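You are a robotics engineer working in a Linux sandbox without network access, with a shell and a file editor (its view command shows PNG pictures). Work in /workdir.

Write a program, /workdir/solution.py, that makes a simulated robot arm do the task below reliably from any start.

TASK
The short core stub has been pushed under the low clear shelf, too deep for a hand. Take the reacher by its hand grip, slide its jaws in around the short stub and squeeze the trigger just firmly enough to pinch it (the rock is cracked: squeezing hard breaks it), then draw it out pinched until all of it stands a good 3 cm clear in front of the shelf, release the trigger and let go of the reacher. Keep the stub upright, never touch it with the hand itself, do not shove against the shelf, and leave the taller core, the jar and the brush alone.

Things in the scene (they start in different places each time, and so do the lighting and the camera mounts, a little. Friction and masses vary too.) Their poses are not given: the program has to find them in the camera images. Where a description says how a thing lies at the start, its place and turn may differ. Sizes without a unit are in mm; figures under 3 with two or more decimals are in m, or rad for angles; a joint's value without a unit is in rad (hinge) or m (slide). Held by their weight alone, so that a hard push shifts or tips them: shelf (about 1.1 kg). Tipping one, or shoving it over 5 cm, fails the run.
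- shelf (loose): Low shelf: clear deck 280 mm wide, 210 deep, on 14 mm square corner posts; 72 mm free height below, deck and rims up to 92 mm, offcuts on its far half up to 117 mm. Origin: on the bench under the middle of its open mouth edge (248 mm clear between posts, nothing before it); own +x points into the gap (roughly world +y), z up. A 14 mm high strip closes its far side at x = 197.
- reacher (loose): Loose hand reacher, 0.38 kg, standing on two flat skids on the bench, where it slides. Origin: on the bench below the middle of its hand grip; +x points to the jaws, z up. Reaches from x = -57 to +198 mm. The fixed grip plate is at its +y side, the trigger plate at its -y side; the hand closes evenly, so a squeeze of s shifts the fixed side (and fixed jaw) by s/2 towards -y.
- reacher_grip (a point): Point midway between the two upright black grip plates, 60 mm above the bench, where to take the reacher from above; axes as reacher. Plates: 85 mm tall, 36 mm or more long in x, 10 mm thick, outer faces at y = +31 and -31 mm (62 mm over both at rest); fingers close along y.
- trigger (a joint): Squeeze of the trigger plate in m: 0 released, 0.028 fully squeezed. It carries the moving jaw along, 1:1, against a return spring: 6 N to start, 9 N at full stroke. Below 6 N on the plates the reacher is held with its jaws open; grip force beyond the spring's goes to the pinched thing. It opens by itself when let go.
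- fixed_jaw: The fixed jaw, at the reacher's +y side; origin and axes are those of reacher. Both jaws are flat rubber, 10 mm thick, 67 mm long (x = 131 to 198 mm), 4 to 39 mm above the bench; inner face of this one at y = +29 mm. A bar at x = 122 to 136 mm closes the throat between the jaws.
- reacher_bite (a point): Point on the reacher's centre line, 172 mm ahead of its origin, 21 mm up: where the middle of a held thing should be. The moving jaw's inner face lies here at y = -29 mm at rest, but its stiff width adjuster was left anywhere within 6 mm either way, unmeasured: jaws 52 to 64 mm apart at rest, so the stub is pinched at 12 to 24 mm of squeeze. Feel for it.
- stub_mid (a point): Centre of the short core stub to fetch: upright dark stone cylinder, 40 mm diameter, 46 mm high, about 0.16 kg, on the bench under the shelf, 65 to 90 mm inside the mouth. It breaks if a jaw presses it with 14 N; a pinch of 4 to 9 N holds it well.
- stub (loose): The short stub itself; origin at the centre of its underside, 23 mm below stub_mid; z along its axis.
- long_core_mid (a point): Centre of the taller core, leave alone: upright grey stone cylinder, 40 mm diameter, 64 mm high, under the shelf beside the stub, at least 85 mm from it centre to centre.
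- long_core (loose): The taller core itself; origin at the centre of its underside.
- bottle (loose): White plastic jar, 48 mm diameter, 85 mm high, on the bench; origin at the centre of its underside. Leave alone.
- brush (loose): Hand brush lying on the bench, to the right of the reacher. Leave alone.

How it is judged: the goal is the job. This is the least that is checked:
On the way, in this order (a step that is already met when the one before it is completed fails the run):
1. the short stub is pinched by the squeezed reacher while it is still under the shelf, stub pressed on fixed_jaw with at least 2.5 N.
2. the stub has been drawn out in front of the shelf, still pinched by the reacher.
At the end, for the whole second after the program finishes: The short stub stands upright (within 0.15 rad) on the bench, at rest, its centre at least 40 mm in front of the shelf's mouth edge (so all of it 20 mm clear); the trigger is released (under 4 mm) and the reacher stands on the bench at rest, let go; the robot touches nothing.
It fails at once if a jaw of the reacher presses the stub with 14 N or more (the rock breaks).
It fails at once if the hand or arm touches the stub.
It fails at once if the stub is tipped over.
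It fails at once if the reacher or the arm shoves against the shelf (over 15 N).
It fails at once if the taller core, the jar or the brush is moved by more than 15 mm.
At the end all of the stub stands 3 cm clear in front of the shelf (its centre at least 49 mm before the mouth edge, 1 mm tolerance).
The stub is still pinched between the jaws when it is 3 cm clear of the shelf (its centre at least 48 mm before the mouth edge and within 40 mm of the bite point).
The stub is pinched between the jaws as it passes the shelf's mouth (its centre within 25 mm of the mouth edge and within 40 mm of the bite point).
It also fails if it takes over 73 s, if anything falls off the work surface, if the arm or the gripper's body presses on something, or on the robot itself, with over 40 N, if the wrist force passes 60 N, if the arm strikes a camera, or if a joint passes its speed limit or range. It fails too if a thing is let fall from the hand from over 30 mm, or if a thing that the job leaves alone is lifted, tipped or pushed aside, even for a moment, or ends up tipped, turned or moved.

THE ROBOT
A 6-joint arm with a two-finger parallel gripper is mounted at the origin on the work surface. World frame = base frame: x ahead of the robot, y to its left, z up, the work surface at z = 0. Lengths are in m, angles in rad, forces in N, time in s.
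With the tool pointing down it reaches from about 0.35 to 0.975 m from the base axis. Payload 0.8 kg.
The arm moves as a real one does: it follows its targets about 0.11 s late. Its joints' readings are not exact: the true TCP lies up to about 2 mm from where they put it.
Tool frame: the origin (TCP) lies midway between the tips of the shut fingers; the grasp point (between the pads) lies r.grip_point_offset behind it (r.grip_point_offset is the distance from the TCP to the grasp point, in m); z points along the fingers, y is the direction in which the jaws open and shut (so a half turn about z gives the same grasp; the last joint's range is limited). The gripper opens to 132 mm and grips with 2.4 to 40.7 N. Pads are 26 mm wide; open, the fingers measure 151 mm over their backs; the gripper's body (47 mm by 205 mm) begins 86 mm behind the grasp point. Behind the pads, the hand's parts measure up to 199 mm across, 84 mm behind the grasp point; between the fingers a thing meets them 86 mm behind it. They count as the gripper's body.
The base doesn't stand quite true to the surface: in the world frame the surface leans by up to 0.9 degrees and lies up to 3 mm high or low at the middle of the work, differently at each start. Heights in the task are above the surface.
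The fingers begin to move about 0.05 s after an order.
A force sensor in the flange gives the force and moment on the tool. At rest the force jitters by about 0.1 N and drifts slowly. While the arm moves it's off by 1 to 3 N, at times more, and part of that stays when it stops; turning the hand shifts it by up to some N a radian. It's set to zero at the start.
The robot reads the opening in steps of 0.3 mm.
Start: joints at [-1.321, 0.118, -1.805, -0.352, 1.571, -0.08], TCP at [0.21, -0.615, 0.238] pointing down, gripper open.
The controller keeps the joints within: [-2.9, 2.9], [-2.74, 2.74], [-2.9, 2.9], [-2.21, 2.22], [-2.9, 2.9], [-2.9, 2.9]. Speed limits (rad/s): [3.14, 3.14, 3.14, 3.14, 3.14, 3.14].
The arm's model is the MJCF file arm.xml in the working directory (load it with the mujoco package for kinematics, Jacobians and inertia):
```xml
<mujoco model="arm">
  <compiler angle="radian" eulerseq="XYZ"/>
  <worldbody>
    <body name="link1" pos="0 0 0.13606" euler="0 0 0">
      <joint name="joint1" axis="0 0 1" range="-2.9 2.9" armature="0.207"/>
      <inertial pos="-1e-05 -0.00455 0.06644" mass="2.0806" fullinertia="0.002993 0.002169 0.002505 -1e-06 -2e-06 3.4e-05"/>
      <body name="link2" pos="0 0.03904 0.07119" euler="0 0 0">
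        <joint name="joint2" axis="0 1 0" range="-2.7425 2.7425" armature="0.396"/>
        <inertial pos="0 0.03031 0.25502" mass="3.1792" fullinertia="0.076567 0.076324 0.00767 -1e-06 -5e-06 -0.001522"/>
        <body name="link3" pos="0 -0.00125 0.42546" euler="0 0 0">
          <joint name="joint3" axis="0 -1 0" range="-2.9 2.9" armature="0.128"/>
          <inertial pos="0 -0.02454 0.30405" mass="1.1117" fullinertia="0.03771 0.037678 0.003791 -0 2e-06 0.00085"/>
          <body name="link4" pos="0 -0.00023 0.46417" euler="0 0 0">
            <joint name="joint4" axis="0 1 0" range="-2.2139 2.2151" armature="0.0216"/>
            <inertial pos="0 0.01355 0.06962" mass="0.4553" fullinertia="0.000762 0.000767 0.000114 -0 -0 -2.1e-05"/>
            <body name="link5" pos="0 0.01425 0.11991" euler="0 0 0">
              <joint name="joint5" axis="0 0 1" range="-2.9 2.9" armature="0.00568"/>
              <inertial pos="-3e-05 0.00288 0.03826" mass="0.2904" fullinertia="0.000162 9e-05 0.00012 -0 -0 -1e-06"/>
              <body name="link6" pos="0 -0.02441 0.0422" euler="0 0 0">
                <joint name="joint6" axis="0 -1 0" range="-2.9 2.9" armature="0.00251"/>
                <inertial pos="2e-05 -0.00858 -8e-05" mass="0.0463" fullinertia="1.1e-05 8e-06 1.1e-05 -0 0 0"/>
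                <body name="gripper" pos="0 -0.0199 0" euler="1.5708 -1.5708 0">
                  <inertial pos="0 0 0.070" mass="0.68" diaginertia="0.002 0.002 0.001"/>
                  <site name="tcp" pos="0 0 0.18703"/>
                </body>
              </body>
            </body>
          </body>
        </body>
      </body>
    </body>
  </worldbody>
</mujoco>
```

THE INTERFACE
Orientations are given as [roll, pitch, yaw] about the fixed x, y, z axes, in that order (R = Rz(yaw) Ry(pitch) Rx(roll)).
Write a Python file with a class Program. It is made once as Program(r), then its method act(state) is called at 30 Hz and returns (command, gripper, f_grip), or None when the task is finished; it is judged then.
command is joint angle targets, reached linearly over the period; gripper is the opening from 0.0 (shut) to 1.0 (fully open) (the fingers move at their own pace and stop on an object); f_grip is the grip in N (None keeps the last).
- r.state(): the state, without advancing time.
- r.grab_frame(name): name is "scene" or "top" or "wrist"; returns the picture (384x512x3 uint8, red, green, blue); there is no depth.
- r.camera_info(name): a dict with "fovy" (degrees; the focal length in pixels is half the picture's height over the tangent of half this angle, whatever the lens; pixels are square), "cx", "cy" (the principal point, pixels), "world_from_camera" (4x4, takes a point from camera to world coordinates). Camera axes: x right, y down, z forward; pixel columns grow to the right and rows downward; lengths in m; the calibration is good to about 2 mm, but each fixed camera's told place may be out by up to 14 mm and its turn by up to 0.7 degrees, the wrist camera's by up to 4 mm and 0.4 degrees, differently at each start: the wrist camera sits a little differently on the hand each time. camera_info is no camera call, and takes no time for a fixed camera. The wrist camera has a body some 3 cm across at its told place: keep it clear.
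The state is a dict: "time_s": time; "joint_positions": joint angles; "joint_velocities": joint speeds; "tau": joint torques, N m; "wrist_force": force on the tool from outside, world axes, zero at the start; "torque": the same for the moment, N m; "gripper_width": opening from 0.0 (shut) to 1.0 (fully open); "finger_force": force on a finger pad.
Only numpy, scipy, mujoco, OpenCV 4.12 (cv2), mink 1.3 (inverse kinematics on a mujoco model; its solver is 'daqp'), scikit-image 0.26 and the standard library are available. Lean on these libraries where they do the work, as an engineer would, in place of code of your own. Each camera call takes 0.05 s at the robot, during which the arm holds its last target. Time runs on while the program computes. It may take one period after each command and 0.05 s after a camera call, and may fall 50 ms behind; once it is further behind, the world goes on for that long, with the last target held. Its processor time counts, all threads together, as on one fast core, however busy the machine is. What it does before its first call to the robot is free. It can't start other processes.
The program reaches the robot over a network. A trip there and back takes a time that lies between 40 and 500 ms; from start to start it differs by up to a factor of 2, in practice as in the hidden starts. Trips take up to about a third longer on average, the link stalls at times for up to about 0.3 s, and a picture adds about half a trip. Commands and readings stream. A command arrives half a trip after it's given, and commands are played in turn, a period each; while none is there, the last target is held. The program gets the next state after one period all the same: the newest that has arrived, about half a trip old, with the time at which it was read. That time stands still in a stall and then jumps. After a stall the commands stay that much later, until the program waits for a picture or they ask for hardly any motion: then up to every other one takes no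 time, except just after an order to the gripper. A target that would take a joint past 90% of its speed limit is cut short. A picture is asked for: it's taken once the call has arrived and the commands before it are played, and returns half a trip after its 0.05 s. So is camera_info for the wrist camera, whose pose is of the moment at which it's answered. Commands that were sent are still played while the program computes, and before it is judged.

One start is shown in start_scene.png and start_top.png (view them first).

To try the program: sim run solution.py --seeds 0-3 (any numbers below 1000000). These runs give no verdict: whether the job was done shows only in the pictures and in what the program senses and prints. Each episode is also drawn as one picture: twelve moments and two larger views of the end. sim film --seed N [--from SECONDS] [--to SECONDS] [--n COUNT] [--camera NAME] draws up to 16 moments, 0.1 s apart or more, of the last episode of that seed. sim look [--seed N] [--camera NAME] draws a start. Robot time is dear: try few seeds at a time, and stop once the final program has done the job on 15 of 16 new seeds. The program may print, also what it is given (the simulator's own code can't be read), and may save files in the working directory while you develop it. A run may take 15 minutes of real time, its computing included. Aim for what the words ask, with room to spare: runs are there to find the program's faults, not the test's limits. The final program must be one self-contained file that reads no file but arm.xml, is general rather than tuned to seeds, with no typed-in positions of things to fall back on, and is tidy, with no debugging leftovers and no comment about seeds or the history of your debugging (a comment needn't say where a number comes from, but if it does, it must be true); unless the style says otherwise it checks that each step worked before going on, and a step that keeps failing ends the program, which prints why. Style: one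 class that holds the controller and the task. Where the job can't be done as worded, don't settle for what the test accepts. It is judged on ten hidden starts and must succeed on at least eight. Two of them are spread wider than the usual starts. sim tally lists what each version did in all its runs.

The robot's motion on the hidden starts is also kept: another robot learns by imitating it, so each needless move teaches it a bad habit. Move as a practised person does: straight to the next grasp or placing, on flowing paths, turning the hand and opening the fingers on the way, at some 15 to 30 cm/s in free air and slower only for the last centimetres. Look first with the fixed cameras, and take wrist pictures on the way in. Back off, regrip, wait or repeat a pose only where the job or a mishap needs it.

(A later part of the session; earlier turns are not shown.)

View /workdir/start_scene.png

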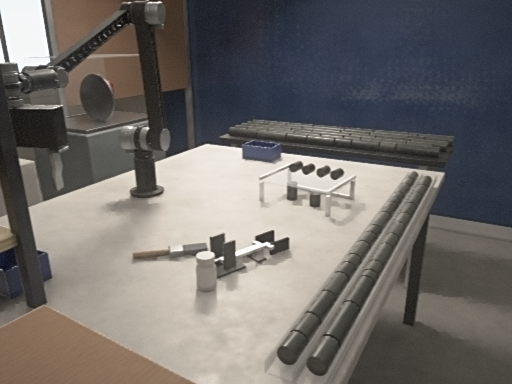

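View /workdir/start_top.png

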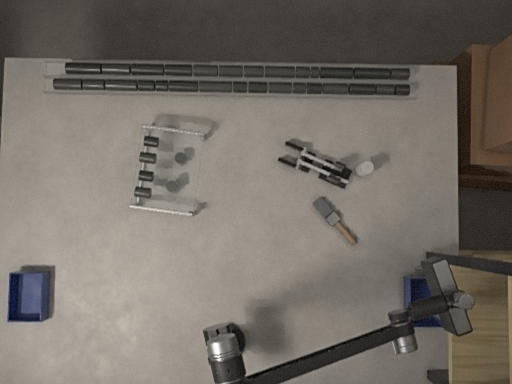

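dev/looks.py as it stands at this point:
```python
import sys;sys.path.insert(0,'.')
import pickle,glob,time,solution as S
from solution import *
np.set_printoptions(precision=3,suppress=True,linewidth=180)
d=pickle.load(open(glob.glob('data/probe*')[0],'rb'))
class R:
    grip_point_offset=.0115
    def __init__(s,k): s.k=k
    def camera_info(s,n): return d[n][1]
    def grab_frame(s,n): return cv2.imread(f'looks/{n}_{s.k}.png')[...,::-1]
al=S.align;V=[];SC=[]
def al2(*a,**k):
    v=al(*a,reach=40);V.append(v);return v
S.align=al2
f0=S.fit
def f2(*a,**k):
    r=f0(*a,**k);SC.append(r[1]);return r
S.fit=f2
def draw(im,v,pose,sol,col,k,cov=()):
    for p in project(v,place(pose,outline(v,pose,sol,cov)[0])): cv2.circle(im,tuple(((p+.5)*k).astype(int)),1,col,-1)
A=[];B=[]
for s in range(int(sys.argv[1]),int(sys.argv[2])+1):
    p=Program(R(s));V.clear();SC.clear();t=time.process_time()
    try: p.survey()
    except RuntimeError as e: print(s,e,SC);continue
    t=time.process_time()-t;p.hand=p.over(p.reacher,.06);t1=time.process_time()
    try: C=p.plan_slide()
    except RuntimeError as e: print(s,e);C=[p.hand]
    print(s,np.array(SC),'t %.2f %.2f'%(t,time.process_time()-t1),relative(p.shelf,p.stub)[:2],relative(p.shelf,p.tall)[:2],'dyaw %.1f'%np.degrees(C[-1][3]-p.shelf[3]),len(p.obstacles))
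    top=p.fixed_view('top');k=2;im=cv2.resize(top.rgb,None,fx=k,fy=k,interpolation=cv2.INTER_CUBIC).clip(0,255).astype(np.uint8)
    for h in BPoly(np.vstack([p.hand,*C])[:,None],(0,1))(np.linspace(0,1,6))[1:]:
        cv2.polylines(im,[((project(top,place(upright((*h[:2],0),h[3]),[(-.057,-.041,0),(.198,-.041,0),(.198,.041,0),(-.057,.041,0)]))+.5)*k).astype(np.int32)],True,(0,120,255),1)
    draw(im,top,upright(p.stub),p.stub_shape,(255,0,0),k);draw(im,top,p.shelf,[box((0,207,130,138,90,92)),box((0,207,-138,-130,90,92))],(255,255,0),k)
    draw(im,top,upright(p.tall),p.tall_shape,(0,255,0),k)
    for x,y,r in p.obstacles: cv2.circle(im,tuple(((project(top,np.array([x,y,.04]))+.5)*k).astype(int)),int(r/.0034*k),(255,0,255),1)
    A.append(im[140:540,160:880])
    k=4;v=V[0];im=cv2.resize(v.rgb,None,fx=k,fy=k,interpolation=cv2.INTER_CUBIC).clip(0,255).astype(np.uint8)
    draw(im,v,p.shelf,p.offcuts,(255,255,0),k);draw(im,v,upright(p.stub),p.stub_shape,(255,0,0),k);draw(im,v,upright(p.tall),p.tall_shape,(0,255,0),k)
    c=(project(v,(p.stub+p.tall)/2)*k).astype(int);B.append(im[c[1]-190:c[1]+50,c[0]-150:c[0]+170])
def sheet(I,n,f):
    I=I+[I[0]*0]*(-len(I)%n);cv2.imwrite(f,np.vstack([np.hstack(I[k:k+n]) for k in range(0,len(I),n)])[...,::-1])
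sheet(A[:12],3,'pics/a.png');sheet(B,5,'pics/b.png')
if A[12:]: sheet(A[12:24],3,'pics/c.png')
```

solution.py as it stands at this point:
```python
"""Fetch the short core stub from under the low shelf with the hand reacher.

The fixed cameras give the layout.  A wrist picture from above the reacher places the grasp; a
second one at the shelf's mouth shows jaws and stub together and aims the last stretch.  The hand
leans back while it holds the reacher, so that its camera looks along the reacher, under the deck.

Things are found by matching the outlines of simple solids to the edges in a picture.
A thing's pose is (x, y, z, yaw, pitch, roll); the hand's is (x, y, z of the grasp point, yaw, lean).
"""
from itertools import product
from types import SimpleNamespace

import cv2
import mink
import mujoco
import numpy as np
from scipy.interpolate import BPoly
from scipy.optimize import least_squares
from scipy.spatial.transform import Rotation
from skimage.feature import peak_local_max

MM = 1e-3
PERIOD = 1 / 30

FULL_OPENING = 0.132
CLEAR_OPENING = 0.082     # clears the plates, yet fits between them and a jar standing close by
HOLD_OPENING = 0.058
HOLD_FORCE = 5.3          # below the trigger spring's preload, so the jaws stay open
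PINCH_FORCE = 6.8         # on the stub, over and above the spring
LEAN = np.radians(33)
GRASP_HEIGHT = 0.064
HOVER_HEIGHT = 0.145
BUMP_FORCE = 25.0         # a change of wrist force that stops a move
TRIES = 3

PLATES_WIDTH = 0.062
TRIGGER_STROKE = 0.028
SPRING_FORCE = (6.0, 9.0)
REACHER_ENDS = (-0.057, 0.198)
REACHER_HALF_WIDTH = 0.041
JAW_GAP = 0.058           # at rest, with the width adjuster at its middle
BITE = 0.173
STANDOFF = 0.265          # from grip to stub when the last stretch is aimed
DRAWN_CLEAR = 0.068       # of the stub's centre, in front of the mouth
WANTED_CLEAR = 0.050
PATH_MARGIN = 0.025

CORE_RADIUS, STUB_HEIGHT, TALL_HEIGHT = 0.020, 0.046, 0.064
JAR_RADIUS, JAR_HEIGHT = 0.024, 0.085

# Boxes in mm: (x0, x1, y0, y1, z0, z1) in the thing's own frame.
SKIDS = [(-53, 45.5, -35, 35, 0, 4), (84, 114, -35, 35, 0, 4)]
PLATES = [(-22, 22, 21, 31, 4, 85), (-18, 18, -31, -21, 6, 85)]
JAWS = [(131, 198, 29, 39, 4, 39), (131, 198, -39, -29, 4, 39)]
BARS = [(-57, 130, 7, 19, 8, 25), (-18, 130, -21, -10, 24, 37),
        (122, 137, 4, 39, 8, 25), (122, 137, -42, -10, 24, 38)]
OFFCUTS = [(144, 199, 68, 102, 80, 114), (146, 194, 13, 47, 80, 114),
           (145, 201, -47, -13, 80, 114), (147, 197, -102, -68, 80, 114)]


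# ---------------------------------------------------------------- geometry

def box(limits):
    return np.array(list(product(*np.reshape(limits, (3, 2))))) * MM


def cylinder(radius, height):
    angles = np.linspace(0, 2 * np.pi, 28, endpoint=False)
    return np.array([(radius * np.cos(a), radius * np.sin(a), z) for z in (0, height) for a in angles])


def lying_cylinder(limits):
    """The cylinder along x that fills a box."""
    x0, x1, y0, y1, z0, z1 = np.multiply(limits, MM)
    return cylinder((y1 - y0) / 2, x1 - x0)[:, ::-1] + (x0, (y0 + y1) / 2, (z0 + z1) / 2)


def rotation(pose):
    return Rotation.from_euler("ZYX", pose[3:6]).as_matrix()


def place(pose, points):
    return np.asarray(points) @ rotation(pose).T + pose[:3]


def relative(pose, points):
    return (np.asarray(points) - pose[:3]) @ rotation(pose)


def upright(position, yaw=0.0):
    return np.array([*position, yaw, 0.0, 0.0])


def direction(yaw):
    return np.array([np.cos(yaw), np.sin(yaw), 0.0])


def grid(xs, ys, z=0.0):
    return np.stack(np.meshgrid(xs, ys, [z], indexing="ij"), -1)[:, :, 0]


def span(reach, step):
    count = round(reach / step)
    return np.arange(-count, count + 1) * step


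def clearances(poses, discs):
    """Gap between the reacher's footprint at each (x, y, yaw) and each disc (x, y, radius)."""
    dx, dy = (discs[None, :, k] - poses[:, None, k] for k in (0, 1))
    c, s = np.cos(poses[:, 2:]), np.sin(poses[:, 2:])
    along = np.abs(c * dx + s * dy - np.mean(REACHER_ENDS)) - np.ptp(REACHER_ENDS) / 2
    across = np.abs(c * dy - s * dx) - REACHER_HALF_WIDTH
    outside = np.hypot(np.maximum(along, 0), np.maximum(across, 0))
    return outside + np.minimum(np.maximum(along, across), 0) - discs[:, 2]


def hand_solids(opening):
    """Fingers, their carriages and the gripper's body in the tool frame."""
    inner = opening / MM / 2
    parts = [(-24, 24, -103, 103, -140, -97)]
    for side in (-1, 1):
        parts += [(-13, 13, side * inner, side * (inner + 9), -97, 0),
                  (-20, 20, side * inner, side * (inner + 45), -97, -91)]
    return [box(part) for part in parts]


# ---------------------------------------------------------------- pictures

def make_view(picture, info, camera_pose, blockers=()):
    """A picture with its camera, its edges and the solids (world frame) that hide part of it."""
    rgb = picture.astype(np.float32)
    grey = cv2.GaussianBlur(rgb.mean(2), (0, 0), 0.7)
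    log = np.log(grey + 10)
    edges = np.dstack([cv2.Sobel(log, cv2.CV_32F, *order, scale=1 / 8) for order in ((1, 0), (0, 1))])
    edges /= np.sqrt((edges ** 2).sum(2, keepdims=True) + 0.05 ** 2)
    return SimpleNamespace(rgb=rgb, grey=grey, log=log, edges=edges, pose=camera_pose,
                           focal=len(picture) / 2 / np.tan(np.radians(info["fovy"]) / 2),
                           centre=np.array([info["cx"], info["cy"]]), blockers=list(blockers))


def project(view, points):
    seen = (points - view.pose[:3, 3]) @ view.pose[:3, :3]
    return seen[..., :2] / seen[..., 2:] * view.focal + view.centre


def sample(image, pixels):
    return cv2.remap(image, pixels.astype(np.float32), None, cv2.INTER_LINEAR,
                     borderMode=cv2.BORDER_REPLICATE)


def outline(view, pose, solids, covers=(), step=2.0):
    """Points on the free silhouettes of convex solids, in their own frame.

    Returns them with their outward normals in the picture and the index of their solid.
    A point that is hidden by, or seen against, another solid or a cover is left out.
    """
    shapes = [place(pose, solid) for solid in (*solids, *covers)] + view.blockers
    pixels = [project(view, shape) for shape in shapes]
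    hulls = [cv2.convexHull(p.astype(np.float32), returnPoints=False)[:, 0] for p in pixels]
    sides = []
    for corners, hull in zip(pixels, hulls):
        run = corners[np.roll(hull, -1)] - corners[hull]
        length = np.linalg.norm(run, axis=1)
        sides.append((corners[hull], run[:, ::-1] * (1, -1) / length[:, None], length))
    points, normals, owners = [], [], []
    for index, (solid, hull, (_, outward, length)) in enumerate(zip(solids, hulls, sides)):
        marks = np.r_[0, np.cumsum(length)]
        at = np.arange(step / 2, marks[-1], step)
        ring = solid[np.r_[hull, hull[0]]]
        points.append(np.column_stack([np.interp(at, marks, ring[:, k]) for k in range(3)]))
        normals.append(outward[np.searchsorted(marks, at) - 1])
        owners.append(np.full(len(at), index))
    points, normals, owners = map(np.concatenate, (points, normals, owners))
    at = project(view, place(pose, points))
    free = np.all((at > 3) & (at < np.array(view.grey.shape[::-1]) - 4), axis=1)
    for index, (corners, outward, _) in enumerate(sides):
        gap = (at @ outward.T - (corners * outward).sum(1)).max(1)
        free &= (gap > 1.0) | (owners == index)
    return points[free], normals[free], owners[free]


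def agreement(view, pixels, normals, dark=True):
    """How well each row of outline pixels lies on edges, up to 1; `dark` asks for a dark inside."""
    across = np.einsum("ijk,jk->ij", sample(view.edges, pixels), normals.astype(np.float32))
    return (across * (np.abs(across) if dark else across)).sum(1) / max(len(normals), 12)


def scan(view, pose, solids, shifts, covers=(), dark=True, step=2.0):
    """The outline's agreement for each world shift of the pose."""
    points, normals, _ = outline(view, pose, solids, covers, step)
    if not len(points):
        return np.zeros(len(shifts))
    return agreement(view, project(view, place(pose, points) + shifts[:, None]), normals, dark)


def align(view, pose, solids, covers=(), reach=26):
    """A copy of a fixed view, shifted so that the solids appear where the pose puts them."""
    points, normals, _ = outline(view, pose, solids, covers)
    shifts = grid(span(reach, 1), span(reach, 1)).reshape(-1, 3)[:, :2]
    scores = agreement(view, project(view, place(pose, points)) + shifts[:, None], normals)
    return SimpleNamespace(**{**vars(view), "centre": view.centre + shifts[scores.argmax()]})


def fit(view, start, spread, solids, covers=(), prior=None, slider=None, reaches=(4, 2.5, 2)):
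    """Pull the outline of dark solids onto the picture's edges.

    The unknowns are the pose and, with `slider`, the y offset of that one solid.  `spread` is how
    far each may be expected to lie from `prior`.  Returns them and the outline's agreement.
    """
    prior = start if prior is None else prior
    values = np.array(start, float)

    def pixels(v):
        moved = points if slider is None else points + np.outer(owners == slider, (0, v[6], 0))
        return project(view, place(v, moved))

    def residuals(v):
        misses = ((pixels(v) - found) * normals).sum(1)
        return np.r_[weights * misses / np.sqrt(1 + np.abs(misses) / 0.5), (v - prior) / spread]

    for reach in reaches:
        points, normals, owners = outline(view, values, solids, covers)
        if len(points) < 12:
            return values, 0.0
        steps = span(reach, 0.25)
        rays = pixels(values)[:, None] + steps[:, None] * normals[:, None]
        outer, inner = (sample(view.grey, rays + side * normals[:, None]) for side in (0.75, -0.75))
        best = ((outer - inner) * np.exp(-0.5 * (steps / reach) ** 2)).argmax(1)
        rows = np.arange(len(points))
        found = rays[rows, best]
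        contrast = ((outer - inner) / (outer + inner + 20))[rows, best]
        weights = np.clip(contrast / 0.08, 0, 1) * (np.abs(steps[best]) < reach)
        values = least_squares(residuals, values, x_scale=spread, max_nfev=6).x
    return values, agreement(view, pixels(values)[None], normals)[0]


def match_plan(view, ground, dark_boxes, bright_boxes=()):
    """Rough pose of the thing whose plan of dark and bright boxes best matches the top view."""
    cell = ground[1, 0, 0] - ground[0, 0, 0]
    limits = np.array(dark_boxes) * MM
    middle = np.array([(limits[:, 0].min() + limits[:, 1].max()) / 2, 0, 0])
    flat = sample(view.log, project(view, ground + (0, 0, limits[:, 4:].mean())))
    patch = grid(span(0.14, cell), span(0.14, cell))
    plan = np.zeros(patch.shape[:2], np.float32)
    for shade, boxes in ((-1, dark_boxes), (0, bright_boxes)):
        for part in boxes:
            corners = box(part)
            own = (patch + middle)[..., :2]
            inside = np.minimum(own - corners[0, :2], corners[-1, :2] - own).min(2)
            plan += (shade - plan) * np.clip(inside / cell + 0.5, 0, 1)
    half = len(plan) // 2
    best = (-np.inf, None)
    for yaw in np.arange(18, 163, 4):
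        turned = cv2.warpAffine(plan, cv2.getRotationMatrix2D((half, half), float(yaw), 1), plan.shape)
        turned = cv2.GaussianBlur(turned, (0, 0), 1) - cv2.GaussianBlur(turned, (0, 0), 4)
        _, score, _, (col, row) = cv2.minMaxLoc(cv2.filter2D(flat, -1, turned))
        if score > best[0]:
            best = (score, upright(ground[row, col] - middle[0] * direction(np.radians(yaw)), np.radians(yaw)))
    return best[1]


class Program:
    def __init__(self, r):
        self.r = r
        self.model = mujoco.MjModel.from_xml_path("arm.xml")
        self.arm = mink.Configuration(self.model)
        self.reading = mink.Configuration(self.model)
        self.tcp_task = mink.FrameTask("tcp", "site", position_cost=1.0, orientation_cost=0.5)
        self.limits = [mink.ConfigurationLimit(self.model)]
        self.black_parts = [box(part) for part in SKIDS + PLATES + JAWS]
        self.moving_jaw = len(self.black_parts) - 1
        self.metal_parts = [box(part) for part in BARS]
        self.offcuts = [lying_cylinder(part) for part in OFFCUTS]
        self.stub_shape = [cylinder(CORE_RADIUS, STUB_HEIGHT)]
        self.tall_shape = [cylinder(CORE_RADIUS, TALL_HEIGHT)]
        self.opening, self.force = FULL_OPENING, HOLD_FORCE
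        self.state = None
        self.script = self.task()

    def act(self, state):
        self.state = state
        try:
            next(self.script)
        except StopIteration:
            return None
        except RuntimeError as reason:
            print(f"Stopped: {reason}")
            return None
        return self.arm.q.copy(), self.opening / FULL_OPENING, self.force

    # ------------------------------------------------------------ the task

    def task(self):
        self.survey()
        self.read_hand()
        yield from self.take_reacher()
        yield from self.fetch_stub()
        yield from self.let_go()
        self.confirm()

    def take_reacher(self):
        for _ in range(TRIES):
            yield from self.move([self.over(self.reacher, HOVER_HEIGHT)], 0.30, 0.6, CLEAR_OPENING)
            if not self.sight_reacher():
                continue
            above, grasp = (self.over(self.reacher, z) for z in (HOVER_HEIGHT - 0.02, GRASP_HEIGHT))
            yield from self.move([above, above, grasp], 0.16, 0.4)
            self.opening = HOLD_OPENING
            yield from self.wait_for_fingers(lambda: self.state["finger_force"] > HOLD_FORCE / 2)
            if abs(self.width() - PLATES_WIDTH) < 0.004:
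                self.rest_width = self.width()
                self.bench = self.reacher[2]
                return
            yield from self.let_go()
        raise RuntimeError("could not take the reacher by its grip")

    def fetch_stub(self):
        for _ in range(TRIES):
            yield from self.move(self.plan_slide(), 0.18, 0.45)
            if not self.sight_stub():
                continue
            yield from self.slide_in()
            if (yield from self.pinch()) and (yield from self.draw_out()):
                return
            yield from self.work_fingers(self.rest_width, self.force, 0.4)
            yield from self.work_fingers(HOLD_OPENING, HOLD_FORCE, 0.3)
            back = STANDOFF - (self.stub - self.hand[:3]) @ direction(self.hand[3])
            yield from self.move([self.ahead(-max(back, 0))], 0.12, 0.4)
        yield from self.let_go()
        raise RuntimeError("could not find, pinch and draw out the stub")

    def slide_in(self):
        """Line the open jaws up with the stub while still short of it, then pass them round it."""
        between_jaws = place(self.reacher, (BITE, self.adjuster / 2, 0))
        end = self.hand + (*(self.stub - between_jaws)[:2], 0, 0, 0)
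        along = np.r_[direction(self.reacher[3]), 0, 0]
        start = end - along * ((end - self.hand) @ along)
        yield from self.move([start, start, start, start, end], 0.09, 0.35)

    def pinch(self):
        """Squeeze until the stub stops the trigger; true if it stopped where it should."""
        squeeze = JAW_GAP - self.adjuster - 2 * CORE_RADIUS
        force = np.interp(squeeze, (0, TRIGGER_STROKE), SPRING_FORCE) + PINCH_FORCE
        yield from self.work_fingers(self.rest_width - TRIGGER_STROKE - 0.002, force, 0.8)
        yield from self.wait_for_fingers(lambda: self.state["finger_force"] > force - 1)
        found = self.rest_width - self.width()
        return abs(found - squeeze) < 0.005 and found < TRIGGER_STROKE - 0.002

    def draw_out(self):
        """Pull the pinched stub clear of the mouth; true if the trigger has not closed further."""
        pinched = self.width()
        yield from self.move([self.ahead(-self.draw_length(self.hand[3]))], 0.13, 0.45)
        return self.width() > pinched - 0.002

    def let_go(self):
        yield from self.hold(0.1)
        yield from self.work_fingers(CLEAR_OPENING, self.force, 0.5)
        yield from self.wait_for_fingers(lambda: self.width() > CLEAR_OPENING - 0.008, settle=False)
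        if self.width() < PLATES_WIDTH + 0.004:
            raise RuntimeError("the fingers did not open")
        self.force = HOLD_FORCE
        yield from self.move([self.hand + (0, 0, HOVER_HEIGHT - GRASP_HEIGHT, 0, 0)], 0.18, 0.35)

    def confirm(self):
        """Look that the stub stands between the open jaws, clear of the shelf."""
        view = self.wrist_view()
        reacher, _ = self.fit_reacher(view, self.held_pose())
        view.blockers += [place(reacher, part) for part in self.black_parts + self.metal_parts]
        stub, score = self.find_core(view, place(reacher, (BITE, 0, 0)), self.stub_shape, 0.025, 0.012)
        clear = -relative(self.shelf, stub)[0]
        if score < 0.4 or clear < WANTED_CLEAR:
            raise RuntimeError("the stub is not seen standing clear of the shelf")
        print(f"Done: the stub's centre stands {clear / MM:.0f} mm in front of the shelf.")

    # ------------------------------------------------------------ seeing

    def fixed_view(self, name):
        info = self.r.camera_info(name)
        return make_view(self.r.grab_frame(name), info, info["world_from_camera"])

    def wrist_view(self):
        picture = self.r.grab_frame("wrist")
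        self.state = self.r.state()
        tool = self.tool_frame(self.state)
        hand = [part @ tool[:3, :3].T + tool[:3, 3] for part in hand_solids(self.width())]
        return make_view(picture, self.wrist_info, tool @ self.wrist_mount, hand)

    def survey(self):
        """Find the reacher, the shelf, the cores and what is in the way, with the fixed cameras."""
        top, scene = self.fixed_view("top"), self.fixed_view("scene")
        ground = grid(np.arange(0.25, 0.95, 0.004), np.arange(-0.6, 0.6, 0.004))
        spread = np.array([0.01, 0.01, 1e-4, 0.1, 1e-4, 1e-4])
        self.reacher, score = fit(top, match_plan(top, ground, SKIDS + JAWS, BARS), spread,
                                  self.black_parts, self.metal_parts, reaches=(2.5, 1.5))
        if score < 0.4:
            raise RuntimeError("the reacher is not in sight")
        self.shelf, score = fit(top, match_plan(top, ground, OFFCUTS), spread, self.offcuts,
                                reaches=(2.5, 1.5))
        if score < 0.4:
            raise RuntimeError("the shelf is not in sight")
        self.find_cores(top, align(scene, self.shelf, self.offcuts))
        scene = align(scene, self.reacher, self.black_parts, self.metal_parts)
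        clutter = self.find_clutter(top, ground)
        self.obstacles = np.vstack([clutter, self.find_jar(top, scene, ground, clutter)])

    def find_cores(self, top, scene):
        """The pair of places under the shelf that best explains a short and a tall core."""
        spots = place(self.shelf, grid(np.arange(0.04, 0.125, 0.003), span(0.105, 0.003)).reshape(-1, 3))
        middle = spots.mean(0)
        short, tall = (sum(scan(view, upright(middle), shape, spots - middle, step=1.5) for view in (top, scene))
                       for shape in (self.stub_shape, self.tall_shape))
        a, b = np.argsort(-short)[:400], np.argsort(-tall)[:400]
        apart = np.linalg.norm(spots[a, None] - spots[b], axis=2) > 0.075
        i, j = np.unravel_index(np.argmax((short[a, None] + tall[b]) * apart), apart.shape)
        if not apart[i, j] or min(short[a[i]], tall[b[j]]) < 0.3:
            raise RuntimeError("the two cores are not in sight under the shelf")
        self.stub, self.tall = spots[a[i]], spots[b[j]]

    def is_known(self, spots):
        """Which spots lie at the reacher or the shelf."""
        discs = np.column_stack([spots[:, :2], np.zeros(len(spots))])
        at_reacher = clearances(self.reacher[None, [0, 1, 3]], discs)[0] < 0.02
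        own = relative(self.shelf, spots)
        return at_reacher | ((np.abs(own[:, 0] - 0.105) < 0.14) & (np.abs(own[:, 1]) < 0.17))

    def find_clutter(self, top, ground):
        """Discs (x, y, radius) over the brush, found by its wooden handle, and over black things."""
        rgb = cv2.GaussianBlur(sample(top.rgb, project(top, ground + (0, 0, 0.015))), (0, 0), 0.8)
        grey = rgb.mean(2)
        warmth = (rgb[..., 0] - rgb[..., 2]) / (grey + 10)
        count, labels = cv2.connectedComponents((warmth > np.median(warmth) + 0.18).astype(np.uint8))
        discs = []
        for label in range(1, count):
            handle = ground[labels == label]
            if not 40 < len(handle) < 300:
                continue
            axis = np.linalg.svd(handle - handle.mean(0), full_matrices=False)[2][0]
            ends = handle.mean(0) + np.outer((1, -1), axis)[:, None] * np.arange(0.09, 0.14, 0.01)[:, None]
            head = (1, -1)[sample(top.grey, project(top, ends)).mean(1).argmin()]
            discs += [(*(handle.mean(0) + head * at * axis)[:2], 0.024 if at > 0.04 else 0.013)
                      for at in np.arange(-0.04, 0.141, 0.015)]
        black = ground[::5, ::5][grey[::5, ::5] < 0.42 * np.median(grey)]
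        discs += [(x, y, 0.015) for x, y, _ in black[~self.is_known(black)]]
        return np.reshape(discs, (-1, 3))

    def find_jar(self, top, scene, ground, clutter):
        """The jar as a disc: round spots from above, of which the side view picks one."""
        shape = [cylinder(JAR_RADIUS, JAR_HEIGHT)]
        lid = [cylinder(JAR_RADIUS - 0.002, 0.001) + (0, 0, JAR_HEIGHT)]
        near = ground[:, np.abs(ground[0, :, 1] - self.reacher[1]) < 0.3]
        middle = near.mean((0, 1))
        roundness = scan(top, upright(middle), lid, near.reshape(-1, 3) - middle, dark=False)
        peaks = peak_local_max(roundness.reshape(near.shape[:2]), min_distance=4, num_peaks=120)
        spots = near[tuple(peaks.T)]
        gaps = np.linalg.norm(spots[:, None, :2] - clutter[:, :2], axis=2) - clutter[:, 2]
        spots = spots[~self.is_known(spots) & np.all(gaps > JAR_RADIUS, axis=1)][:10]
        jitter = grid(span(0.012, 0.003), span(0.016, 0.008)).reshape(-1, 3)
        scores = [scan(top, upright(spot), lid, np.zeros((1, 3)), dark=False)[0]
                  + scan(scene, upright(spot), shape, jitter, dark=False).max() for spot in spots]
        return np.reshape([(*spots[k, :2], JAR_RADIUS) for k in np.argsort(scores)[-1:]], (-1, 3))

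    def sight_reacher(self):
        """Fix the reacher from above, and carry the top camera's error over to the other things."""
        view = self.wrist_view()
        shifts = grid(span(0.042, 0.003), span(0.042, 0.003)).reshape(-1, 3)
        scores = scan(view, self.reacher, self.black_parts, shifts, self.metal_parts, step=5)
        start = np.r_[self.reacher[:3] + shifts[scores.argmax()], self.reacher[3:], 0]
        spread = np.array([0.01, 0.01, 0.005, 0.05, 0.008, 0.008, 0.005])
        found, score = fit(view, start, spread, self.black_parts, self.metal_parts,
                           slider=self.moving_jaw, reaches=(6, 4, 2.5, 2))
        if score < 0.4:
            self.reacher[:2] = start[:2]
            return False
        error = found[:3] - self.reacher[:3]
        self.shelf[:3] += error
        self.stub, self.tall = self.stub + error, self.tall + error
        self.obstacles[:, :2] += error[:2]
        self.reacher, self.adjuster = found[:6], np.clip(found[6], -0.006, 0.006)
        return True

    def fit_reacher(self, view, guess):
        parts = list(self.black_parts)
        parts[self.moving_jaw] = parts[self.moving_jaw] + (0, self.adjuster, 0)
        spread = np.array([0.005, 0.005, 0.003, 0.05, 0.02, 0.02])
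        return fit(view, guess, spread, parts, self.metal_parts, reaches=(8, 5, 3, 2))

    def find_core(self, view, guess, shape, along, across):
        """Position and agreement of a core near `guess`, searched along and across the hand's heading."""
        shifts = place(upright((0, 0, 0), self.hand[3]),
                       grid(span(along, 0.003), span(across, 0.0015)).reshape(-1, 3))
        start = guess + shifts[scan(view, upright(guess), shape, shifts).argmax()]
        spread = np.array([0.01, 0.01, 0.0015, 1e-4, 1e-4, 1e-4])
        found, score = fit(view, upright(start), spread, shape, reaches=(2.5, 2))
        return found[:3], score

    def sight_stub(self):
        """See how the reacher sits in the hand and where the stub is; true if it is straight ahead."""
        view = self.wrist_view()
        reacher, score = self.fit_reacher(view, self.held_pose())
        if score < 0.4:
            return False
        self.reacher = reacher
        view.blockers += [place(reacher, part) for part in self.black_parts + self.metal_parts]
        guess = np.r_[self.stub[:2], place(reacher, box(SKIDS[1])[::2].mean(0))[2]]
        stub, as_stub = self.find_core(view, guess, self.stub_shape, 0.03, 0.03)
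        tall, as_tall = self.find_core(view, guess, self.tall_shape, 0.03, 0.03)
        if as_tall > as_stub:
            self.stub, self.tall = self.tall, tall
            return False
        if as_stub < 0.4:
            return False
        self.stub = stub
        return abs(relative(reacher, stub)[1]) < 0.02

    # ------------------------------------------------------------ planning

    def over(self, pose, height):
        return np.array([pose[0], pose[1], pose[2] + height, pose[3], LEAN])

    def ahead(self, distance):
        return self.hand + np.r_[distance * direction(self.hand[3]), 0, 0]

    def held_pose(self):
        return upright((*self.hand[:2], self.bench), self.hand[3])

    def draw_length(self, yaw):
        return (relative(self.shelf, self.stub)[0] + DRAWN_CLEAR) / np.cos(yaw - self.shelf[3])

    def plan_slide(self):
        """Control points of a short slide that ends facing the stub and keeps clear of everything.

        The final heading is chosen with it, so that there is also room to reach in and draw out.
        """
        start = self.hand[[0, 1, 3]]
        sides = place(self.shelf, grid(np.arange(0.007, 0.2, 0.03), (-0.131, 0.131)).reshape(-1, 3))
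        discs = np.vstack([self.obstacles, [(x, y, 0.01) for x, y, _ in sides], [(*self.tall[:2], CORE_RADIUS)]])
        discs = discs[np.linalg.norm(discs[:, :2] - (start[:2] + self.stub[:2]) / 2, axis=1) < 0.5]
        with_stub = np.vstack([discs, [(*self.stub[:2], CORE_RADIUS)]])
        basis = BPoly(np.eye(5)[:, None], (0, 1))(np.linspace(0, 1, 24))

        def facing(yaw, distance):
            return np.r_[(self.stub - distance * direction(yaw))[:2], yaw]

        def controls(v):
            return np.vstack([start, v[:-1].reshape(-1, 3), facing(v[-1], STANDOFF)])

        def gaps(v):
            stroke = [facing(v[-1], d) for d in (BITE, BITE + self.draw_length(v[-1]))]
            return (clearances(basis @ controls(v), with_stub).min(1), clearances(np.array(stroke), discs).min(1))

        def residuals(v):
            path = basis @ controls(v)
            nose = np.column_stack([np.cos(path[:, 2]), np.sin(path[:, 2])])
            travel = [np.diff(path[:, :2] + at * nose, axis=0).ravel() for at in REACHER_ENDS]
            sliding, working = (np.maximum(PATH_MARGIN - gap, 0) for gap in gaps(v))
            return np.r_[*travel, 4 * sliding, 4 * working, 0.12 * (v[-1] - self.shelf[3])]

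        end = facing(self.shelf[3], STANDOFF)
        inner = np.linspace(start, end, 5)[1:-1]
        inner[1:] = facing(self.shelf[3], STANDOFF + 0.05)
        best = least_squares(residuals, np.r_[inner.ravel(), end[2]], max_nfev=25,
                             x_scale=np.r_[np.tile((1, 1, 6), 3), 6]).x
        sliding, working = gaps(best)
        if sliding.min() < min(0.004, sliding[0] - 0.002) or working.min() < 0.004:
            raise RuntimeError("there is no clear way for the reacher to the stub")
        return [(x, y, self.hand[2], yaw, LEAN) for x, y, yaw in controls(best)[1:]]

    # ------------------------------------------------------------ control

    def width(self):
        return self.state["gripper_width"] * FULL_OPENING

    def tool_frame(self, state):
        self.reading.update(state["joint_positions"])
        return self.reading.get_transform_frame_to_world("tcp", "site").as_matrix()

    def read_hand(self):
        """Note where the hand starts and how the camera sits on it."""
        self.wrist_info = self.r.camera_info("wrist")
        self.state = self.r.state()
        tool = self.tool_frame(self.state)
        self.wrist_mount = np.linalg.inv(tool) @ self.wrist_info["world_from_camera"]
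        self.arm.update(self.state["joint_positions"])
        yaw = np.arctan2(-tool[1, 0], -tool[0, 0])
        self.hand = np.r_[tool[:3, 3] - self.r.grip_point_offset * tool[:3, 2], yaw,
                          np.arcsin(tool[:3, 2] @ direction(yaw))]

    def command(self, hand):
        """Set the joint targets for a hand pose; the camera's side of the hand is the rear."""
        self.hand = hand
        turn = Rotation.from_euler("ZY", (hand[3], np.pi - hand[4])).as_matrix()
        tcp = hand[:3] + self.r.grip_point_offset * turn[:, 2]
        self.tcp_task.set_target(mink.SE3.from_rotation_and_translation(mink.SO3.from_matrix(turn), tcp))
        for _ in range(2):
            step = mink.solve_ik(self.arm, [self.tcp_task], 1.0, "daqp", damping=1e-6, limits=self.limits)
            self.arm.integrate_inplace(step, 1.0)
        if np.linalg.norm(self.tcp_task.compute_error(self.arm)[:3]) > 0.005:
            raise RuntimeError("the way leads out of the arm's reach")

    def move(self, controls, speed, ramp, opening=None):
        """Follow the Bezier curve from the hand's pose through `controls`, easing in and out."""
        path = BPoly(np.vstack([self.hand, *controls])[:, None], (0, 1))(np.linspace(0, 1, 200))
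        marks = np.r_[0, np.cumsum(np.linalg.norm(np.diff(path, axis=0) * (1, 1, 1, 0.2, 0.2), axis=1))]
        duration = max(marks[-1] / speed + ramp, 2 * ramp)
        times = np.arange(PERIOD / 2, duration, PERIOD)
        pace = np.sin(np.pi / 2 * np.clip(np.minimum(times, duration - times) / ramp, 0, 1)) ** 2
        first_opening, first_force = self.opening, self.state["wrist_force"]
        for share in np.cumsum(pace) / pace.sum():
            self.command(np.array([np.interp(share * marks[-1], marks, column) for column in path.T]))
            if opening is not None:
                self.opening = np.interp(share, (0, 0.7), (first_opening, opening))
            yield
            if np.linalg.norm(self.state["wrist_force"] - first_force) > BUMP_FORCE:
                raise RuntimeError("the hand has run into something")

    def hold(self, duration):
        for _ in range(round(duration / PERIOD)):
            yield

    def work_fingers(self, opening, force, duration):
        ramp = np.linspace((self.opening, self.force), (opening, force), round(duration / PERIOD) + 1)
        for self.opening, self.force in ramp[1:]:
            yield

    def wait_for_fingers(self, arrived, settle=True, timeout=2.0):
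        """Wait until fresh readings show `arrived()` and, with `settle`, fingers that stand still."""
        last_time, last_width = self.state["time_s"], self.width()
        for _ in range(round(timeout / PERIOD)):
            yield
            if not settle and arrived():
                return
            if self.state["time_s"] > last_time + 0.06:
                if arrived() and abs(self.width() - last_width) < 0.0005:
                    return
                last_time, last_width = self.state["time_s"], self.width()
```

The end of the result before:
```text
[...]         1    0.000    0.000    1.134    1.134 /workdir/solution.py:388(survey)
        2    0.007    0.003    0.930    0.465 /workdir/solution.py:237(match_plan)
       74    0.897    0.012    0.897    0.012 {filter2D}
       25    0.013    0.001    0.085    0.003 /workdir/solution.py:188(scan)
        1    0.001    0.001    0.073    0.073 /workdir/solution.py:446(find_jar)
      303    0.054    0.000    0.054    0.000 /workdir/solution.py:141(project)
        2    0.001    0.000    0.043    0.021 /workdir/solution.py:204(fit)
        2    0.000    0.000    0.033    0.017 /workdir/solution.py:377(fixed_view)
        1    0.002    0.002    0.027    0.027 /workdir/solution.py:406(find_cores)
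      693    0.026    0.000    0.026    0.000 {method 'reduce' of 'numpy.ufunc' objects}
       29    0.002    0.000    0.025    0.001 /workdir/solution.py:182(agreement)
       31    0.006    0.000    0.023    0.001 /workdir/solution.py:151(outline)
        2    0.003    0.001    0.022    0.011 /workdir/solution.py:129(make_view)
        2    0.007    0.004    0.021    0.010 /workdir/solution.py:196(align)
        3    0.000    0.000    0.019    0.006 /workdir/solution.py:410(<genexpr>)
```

```bash
cd /workdir; python - <<'E'
s=open('solution.py').read()
s=s.replace("""    half = len(plan) // 2
    best""","""    plan = cv2.GaussianBlur(plan, (0, 0), 1) - cv2.GaussianBlur(plan, (0, 0), 4)
    half = len(plan) // 2
    best""")
s=s.replace("""        turned = cv2.GaussianBlur(turned, (0, 0), 1) - cv2.GaussianBlur(turned, (0, 0), 4)
        _, score, _, (col, row) = cv2.minMaxLoc(cv2.filter2D(flat, -1, turned))
        if score > best[0]:
            best = (score, upright(ground[row, col] - middle[0] * direction(np.radians(yaw)), np.radians(yaw)))
""","""        _, score, _, (col, row) = cv2.minMaxLoc(cv2.matchTemplate(flat, turned - turned.mean(), cv2.TM_CCORR))
        if score > best[0]:
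            heading = np.radians(yaw)
            best = (score, upright(ground[row + half, col + half] - middle[0] * direction(heading), heading))
""")
s=s.replace("patch = grid(span(0.14, cell), span(0.14, cell))","patch = grid(span(0.148, cell), span(0.148, cell))")
s=s.replace("ground = grid(np.arange(0.25, 0.95, 0.004), np.arange(-0.6, 0.6, 0.004))","ground = grid(np.arange(0.15, 1.0, 0.004), np.arange(-0.62, 0.68, 0.004))")
a=s.index("    def find_clutter");b=s.index("    def sight_reacher")
s=s[:a]+'''    def find_brush(self, top, ground):
        """Discs (x, y, radius) along the brush, found by the colour of its wooden handle."""
        rgb = cv2.GaussianBlur(sample(top.rgb, project(top, ground + (0, 0, 0.015))), (0, 0), 0.8)
        redness = np.clip(128 + 255 * (2 * rgb[..., 0] - rgb[..., 1] - rgb[..., 2]) / (rgb.sum(2) + 30), 0, 255)
        wood = redness > cv2.medianBlur(redness.astype(np.uint8), 25) + 11.0
        count, labels = cv2.connectedComponents(wood.astype(np.uint8))
        discs = []
        for label in np.flatnonzero(np.bincount(labels.ravel(), minlength=count)[1:] > 40) + 1:
            handle = ground[labels == label] + (0, 0, 0.015)
            middle = handle.mean(0)
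            axis = np.linalg.svd(handle - middle, full_matrices=False)[2][0]
            if not 0.07 < np.ptp(handle @ axis) < 0.13:
                continue
            darkness = []
            for way in (axis, -axis):
                head = place(upright(middle, np.arctan2(way[1], way[0])),
                             grid(np.arange(0.09, 0.14, 0.01), (-0.045, 0, 0.045)))
                darkness.append(sample(top.log, project(top, head)).mean(0) @ (1, -2, 1))
            way = axis if darkness[0] > darkness[1] else -axis
            discs += [(*(middle + at * way)[:2], 0.024 if at > 0.04 else 0.013)
                      for at in np.arange(-0.04, 0.141, 0.015)]
        return np.reshape(discs, (-1, 3))

    def find_dark_things(self, top, ground):
        """Discs over anything else that is far darker than the bench, such as the trays of cores."""
        spots = ground[::4, ::4]
        grey = sample(top.grey, project(top, spots + (0, 0, 0.03)))
        dark = spots[grey < 0.47 * np.median(grey)]
        return np.reshape([(x, y, 0.02) for x, y, _ in dark[~self.is_known(dark)]], (-1, 3))

    def find_jar(self, top, scene, ground, clutter):
        """The jar as a disc: pale round spots from above, of which the side view picks one."""
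        shape = [cylinder(JAR_RADIUS, JAR_HEIGHT)]
        lid = [cylinder(JAR_RADIUS - 0.002, 0.001) + (0, 0, JAR_HEIGHT)]
        near = ground[np.abs(ground[:, 0, 0] - self.reacher[0]) < 0.32]
        near = near[:, np.abs(near[0, :, 1] - self.reacher[1]) < 0.32]
        middle = near.mean((0, 1))
        grey = sample(top.grey, project(top, near + (0, 0, JAR_HEIGHT))).astype(np.uint8)
        darkest = cv2.erode(grey, cv2.getStructuringElement(cv2.MORPH_ELLIPSE, (7, 7)))
        pale = (darkest > 0.88 * cv2.medianBlur(grey, 35)) & (darkest > 0.6 * np.median(grey))
        roundness = np.zeros(pale.shape)
        roundness[pale] = scan(top, upright(middle), lid, near[pale] - middle, dark=False)
        spots = near[tuple(peak_local_max(roundness, min_distance=4, num_peaks=60).T)]
        gaps = np.linalg.norm(spots[:, None, :2] - clutter[:, :2], axis=2) - clutter[:, 2]
        spots = spots[~self.is_known(spots) & np.all(gaps > JAR_RADIUS, axis=1)][:10]
        jitter = grid(span(0.015, 0.003), span(0.016, 0.008)).reshape(-1, 3)
        scores = [scan(top, upright(spot), lid, np.zeros((1, 3)), dark=False)[0]
                  + scan(scene, upright(spot), shape, jitter, dark=False).max() for spot in spots]
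        print(np.sort(scores)[::-1][:3])
        return np.reshape([(*spots[k, :2], JAR_RADIUS) for k in np.argsort(scores)[-1:]], (-1, 3))

'''+s[b:]
s=s.replace("clutter = self.find_clutter(top, ground)","clutter = np.vstack([self.find_brush(top, ground), self.find_dark_things(top, ground)])")
open('solution.py','w').write(s)
E
sed -i 's/A.append(im\[140:540,160:880\])/A.append(cv2.resize(im[140:540,160:880],None,fx=.62,fy=.62,interpolation=cv2.INTER_AREA))/; s/sheet(A\[:12\],3/sheet(A,4/; /^if A\[12/d' dev/looks.py
OMP_NUM_THREADS=1 python dev/looks.py 1 24
```

View /workdir/pics/a.png

```text
[1.055 0.673 0.541]
1 [0.882 0.785] t 0.62 0.08 [ 0.085 -0.057] [0.073 0.045] dyaw -4.5 505
[0.851 0.592 0.346]
2 [0.84  0.821] t 0.29 0.06 [ 0.082 -0.048] [0.082 0.048] dyaw 5.4 352
[1.069 0.602 0.439]
3 [0.863 0.797] t 0.28 0.04 [ 0.088 -0.057] [0.07  0.045] dyaw -1.3 276
[1.322 0.487 0.367]
4 [0.816 0.777] t 0.30 0.04 [ 0.091 -0.051] [0.082 0.045] dyaw 0.6 513
[1.052 0.697 0.622]
5 [0.86  0.818] t 0.29 0.04 [0.067 0.045] [ 0.073 -0.045] dyaw 9.1 471
[1.025 0.644 0.636]
6 [0.842 0.77 ] t 0.32 0.03 [0.091 0.051] [ 0.085 -0.054] dyaw 5.3 442
[0.568 0.565 0.453]
7 [0.857 0.752] t 0.30 0.05 [ 0.094 -0.057] [0.073 0.048] dyaw -4.2 262
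[1.001 0.562 0.472]
8 [0.863 0.822] t 0.28 0.03 [0.091 0.048] [ 0.076 -0.051] dyaw -2.6 458
[1.227 0.71  0.554]
9 [0.861 0.798] t 0.30 0.03 [0.085 0.054] [ 0.07  -0.051] dyaw 0.7 478
[1.133 0.592 0.564]
10 [0.832 0.755] t 0.55 0.09 [ 0.085 -0.045] [0.082 0.042] dyaw -5.0 352
[0.866 0.511 0.453]
11 [0.848 0.805] t 0.34 0.03 [0.07  0.051] [ 0.091 -0.048] dyaw 5.3 502
[1.    0.59  0.526]
12 [0.792 0.791] t 0.28 0.03 [ 0.091 -0.045] [0.076 0.045] dyaw -0.9 266
[1.072 0.541 0.513]
13 [0.871 0.797] t 0.29 0.04 [ 0.091 -0.045] [0.067 0.051] dyaw -1.6 368
[0.793 0.785 0.663]
14 [0.834 0.833] t 0.29 0.04 [0.082 0.048] [ 0.082 -0.048] dyaw -0.9 298
[0.636 0.595 0.547]
15 [0.813 0.745] t 0.28 0.05 [0.07  0.042] [ 0.079 -0.054] dyaw 24.6 250
[1.066 0.485 0.48 ]
16 [0.871 0.794] t 0.28 0.03 [ 0.076 -0.048] [0.082 0.039] dyaw 0.4 207
[0.846 0.603 0.599]
17 [0.835 0.779] t 0.28 0.03 [0.073 0.045] [ 0.088 -0.057] dyaw 4.3 413
[1.019 0.597 0.545]
18 [0.827 0.75 ] t 0.28 0.04 [0.091 0.048] [ 0.082 -0.054] dyaw 8.3 354
[1.13  0.564 0.539]
19 [0.854 0.78 ] t 0.32 0.03 [0.076 0.051] [ 0.079 -0.045] dyaw 9.2 253
[0.908 0.506 0.449]
20 [0.76  0.806] t 0.29 0.02 [0.079 0.039] [ 0.088 -0.051] dyaw 0.6 375
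[0.804 0.785 0.616]
21 [0.834 0.778] t 0.31 0.06 [0.082 0.054] [ 0.094 -0.048] dyaw -0.8 247
[0.806 0.599 0.398]
22 [0.874 0.795] t 0.28 0.03 [0.076 0.051] [ 0.073 -0.051] dyaw 1.9 296
[0.994 0.485 0.481]
23 [0.841 0.799] t 0.43 0.03 [ 0.088 -0.048] [0.082 0.054] dyaw 0.3 240
[0.986 0.537 0.448]
24 [0.879 0.774] t 0.47 0.04 [ 0.088 -0.045] [0.091 0.051] dyaw -6.1 308
```

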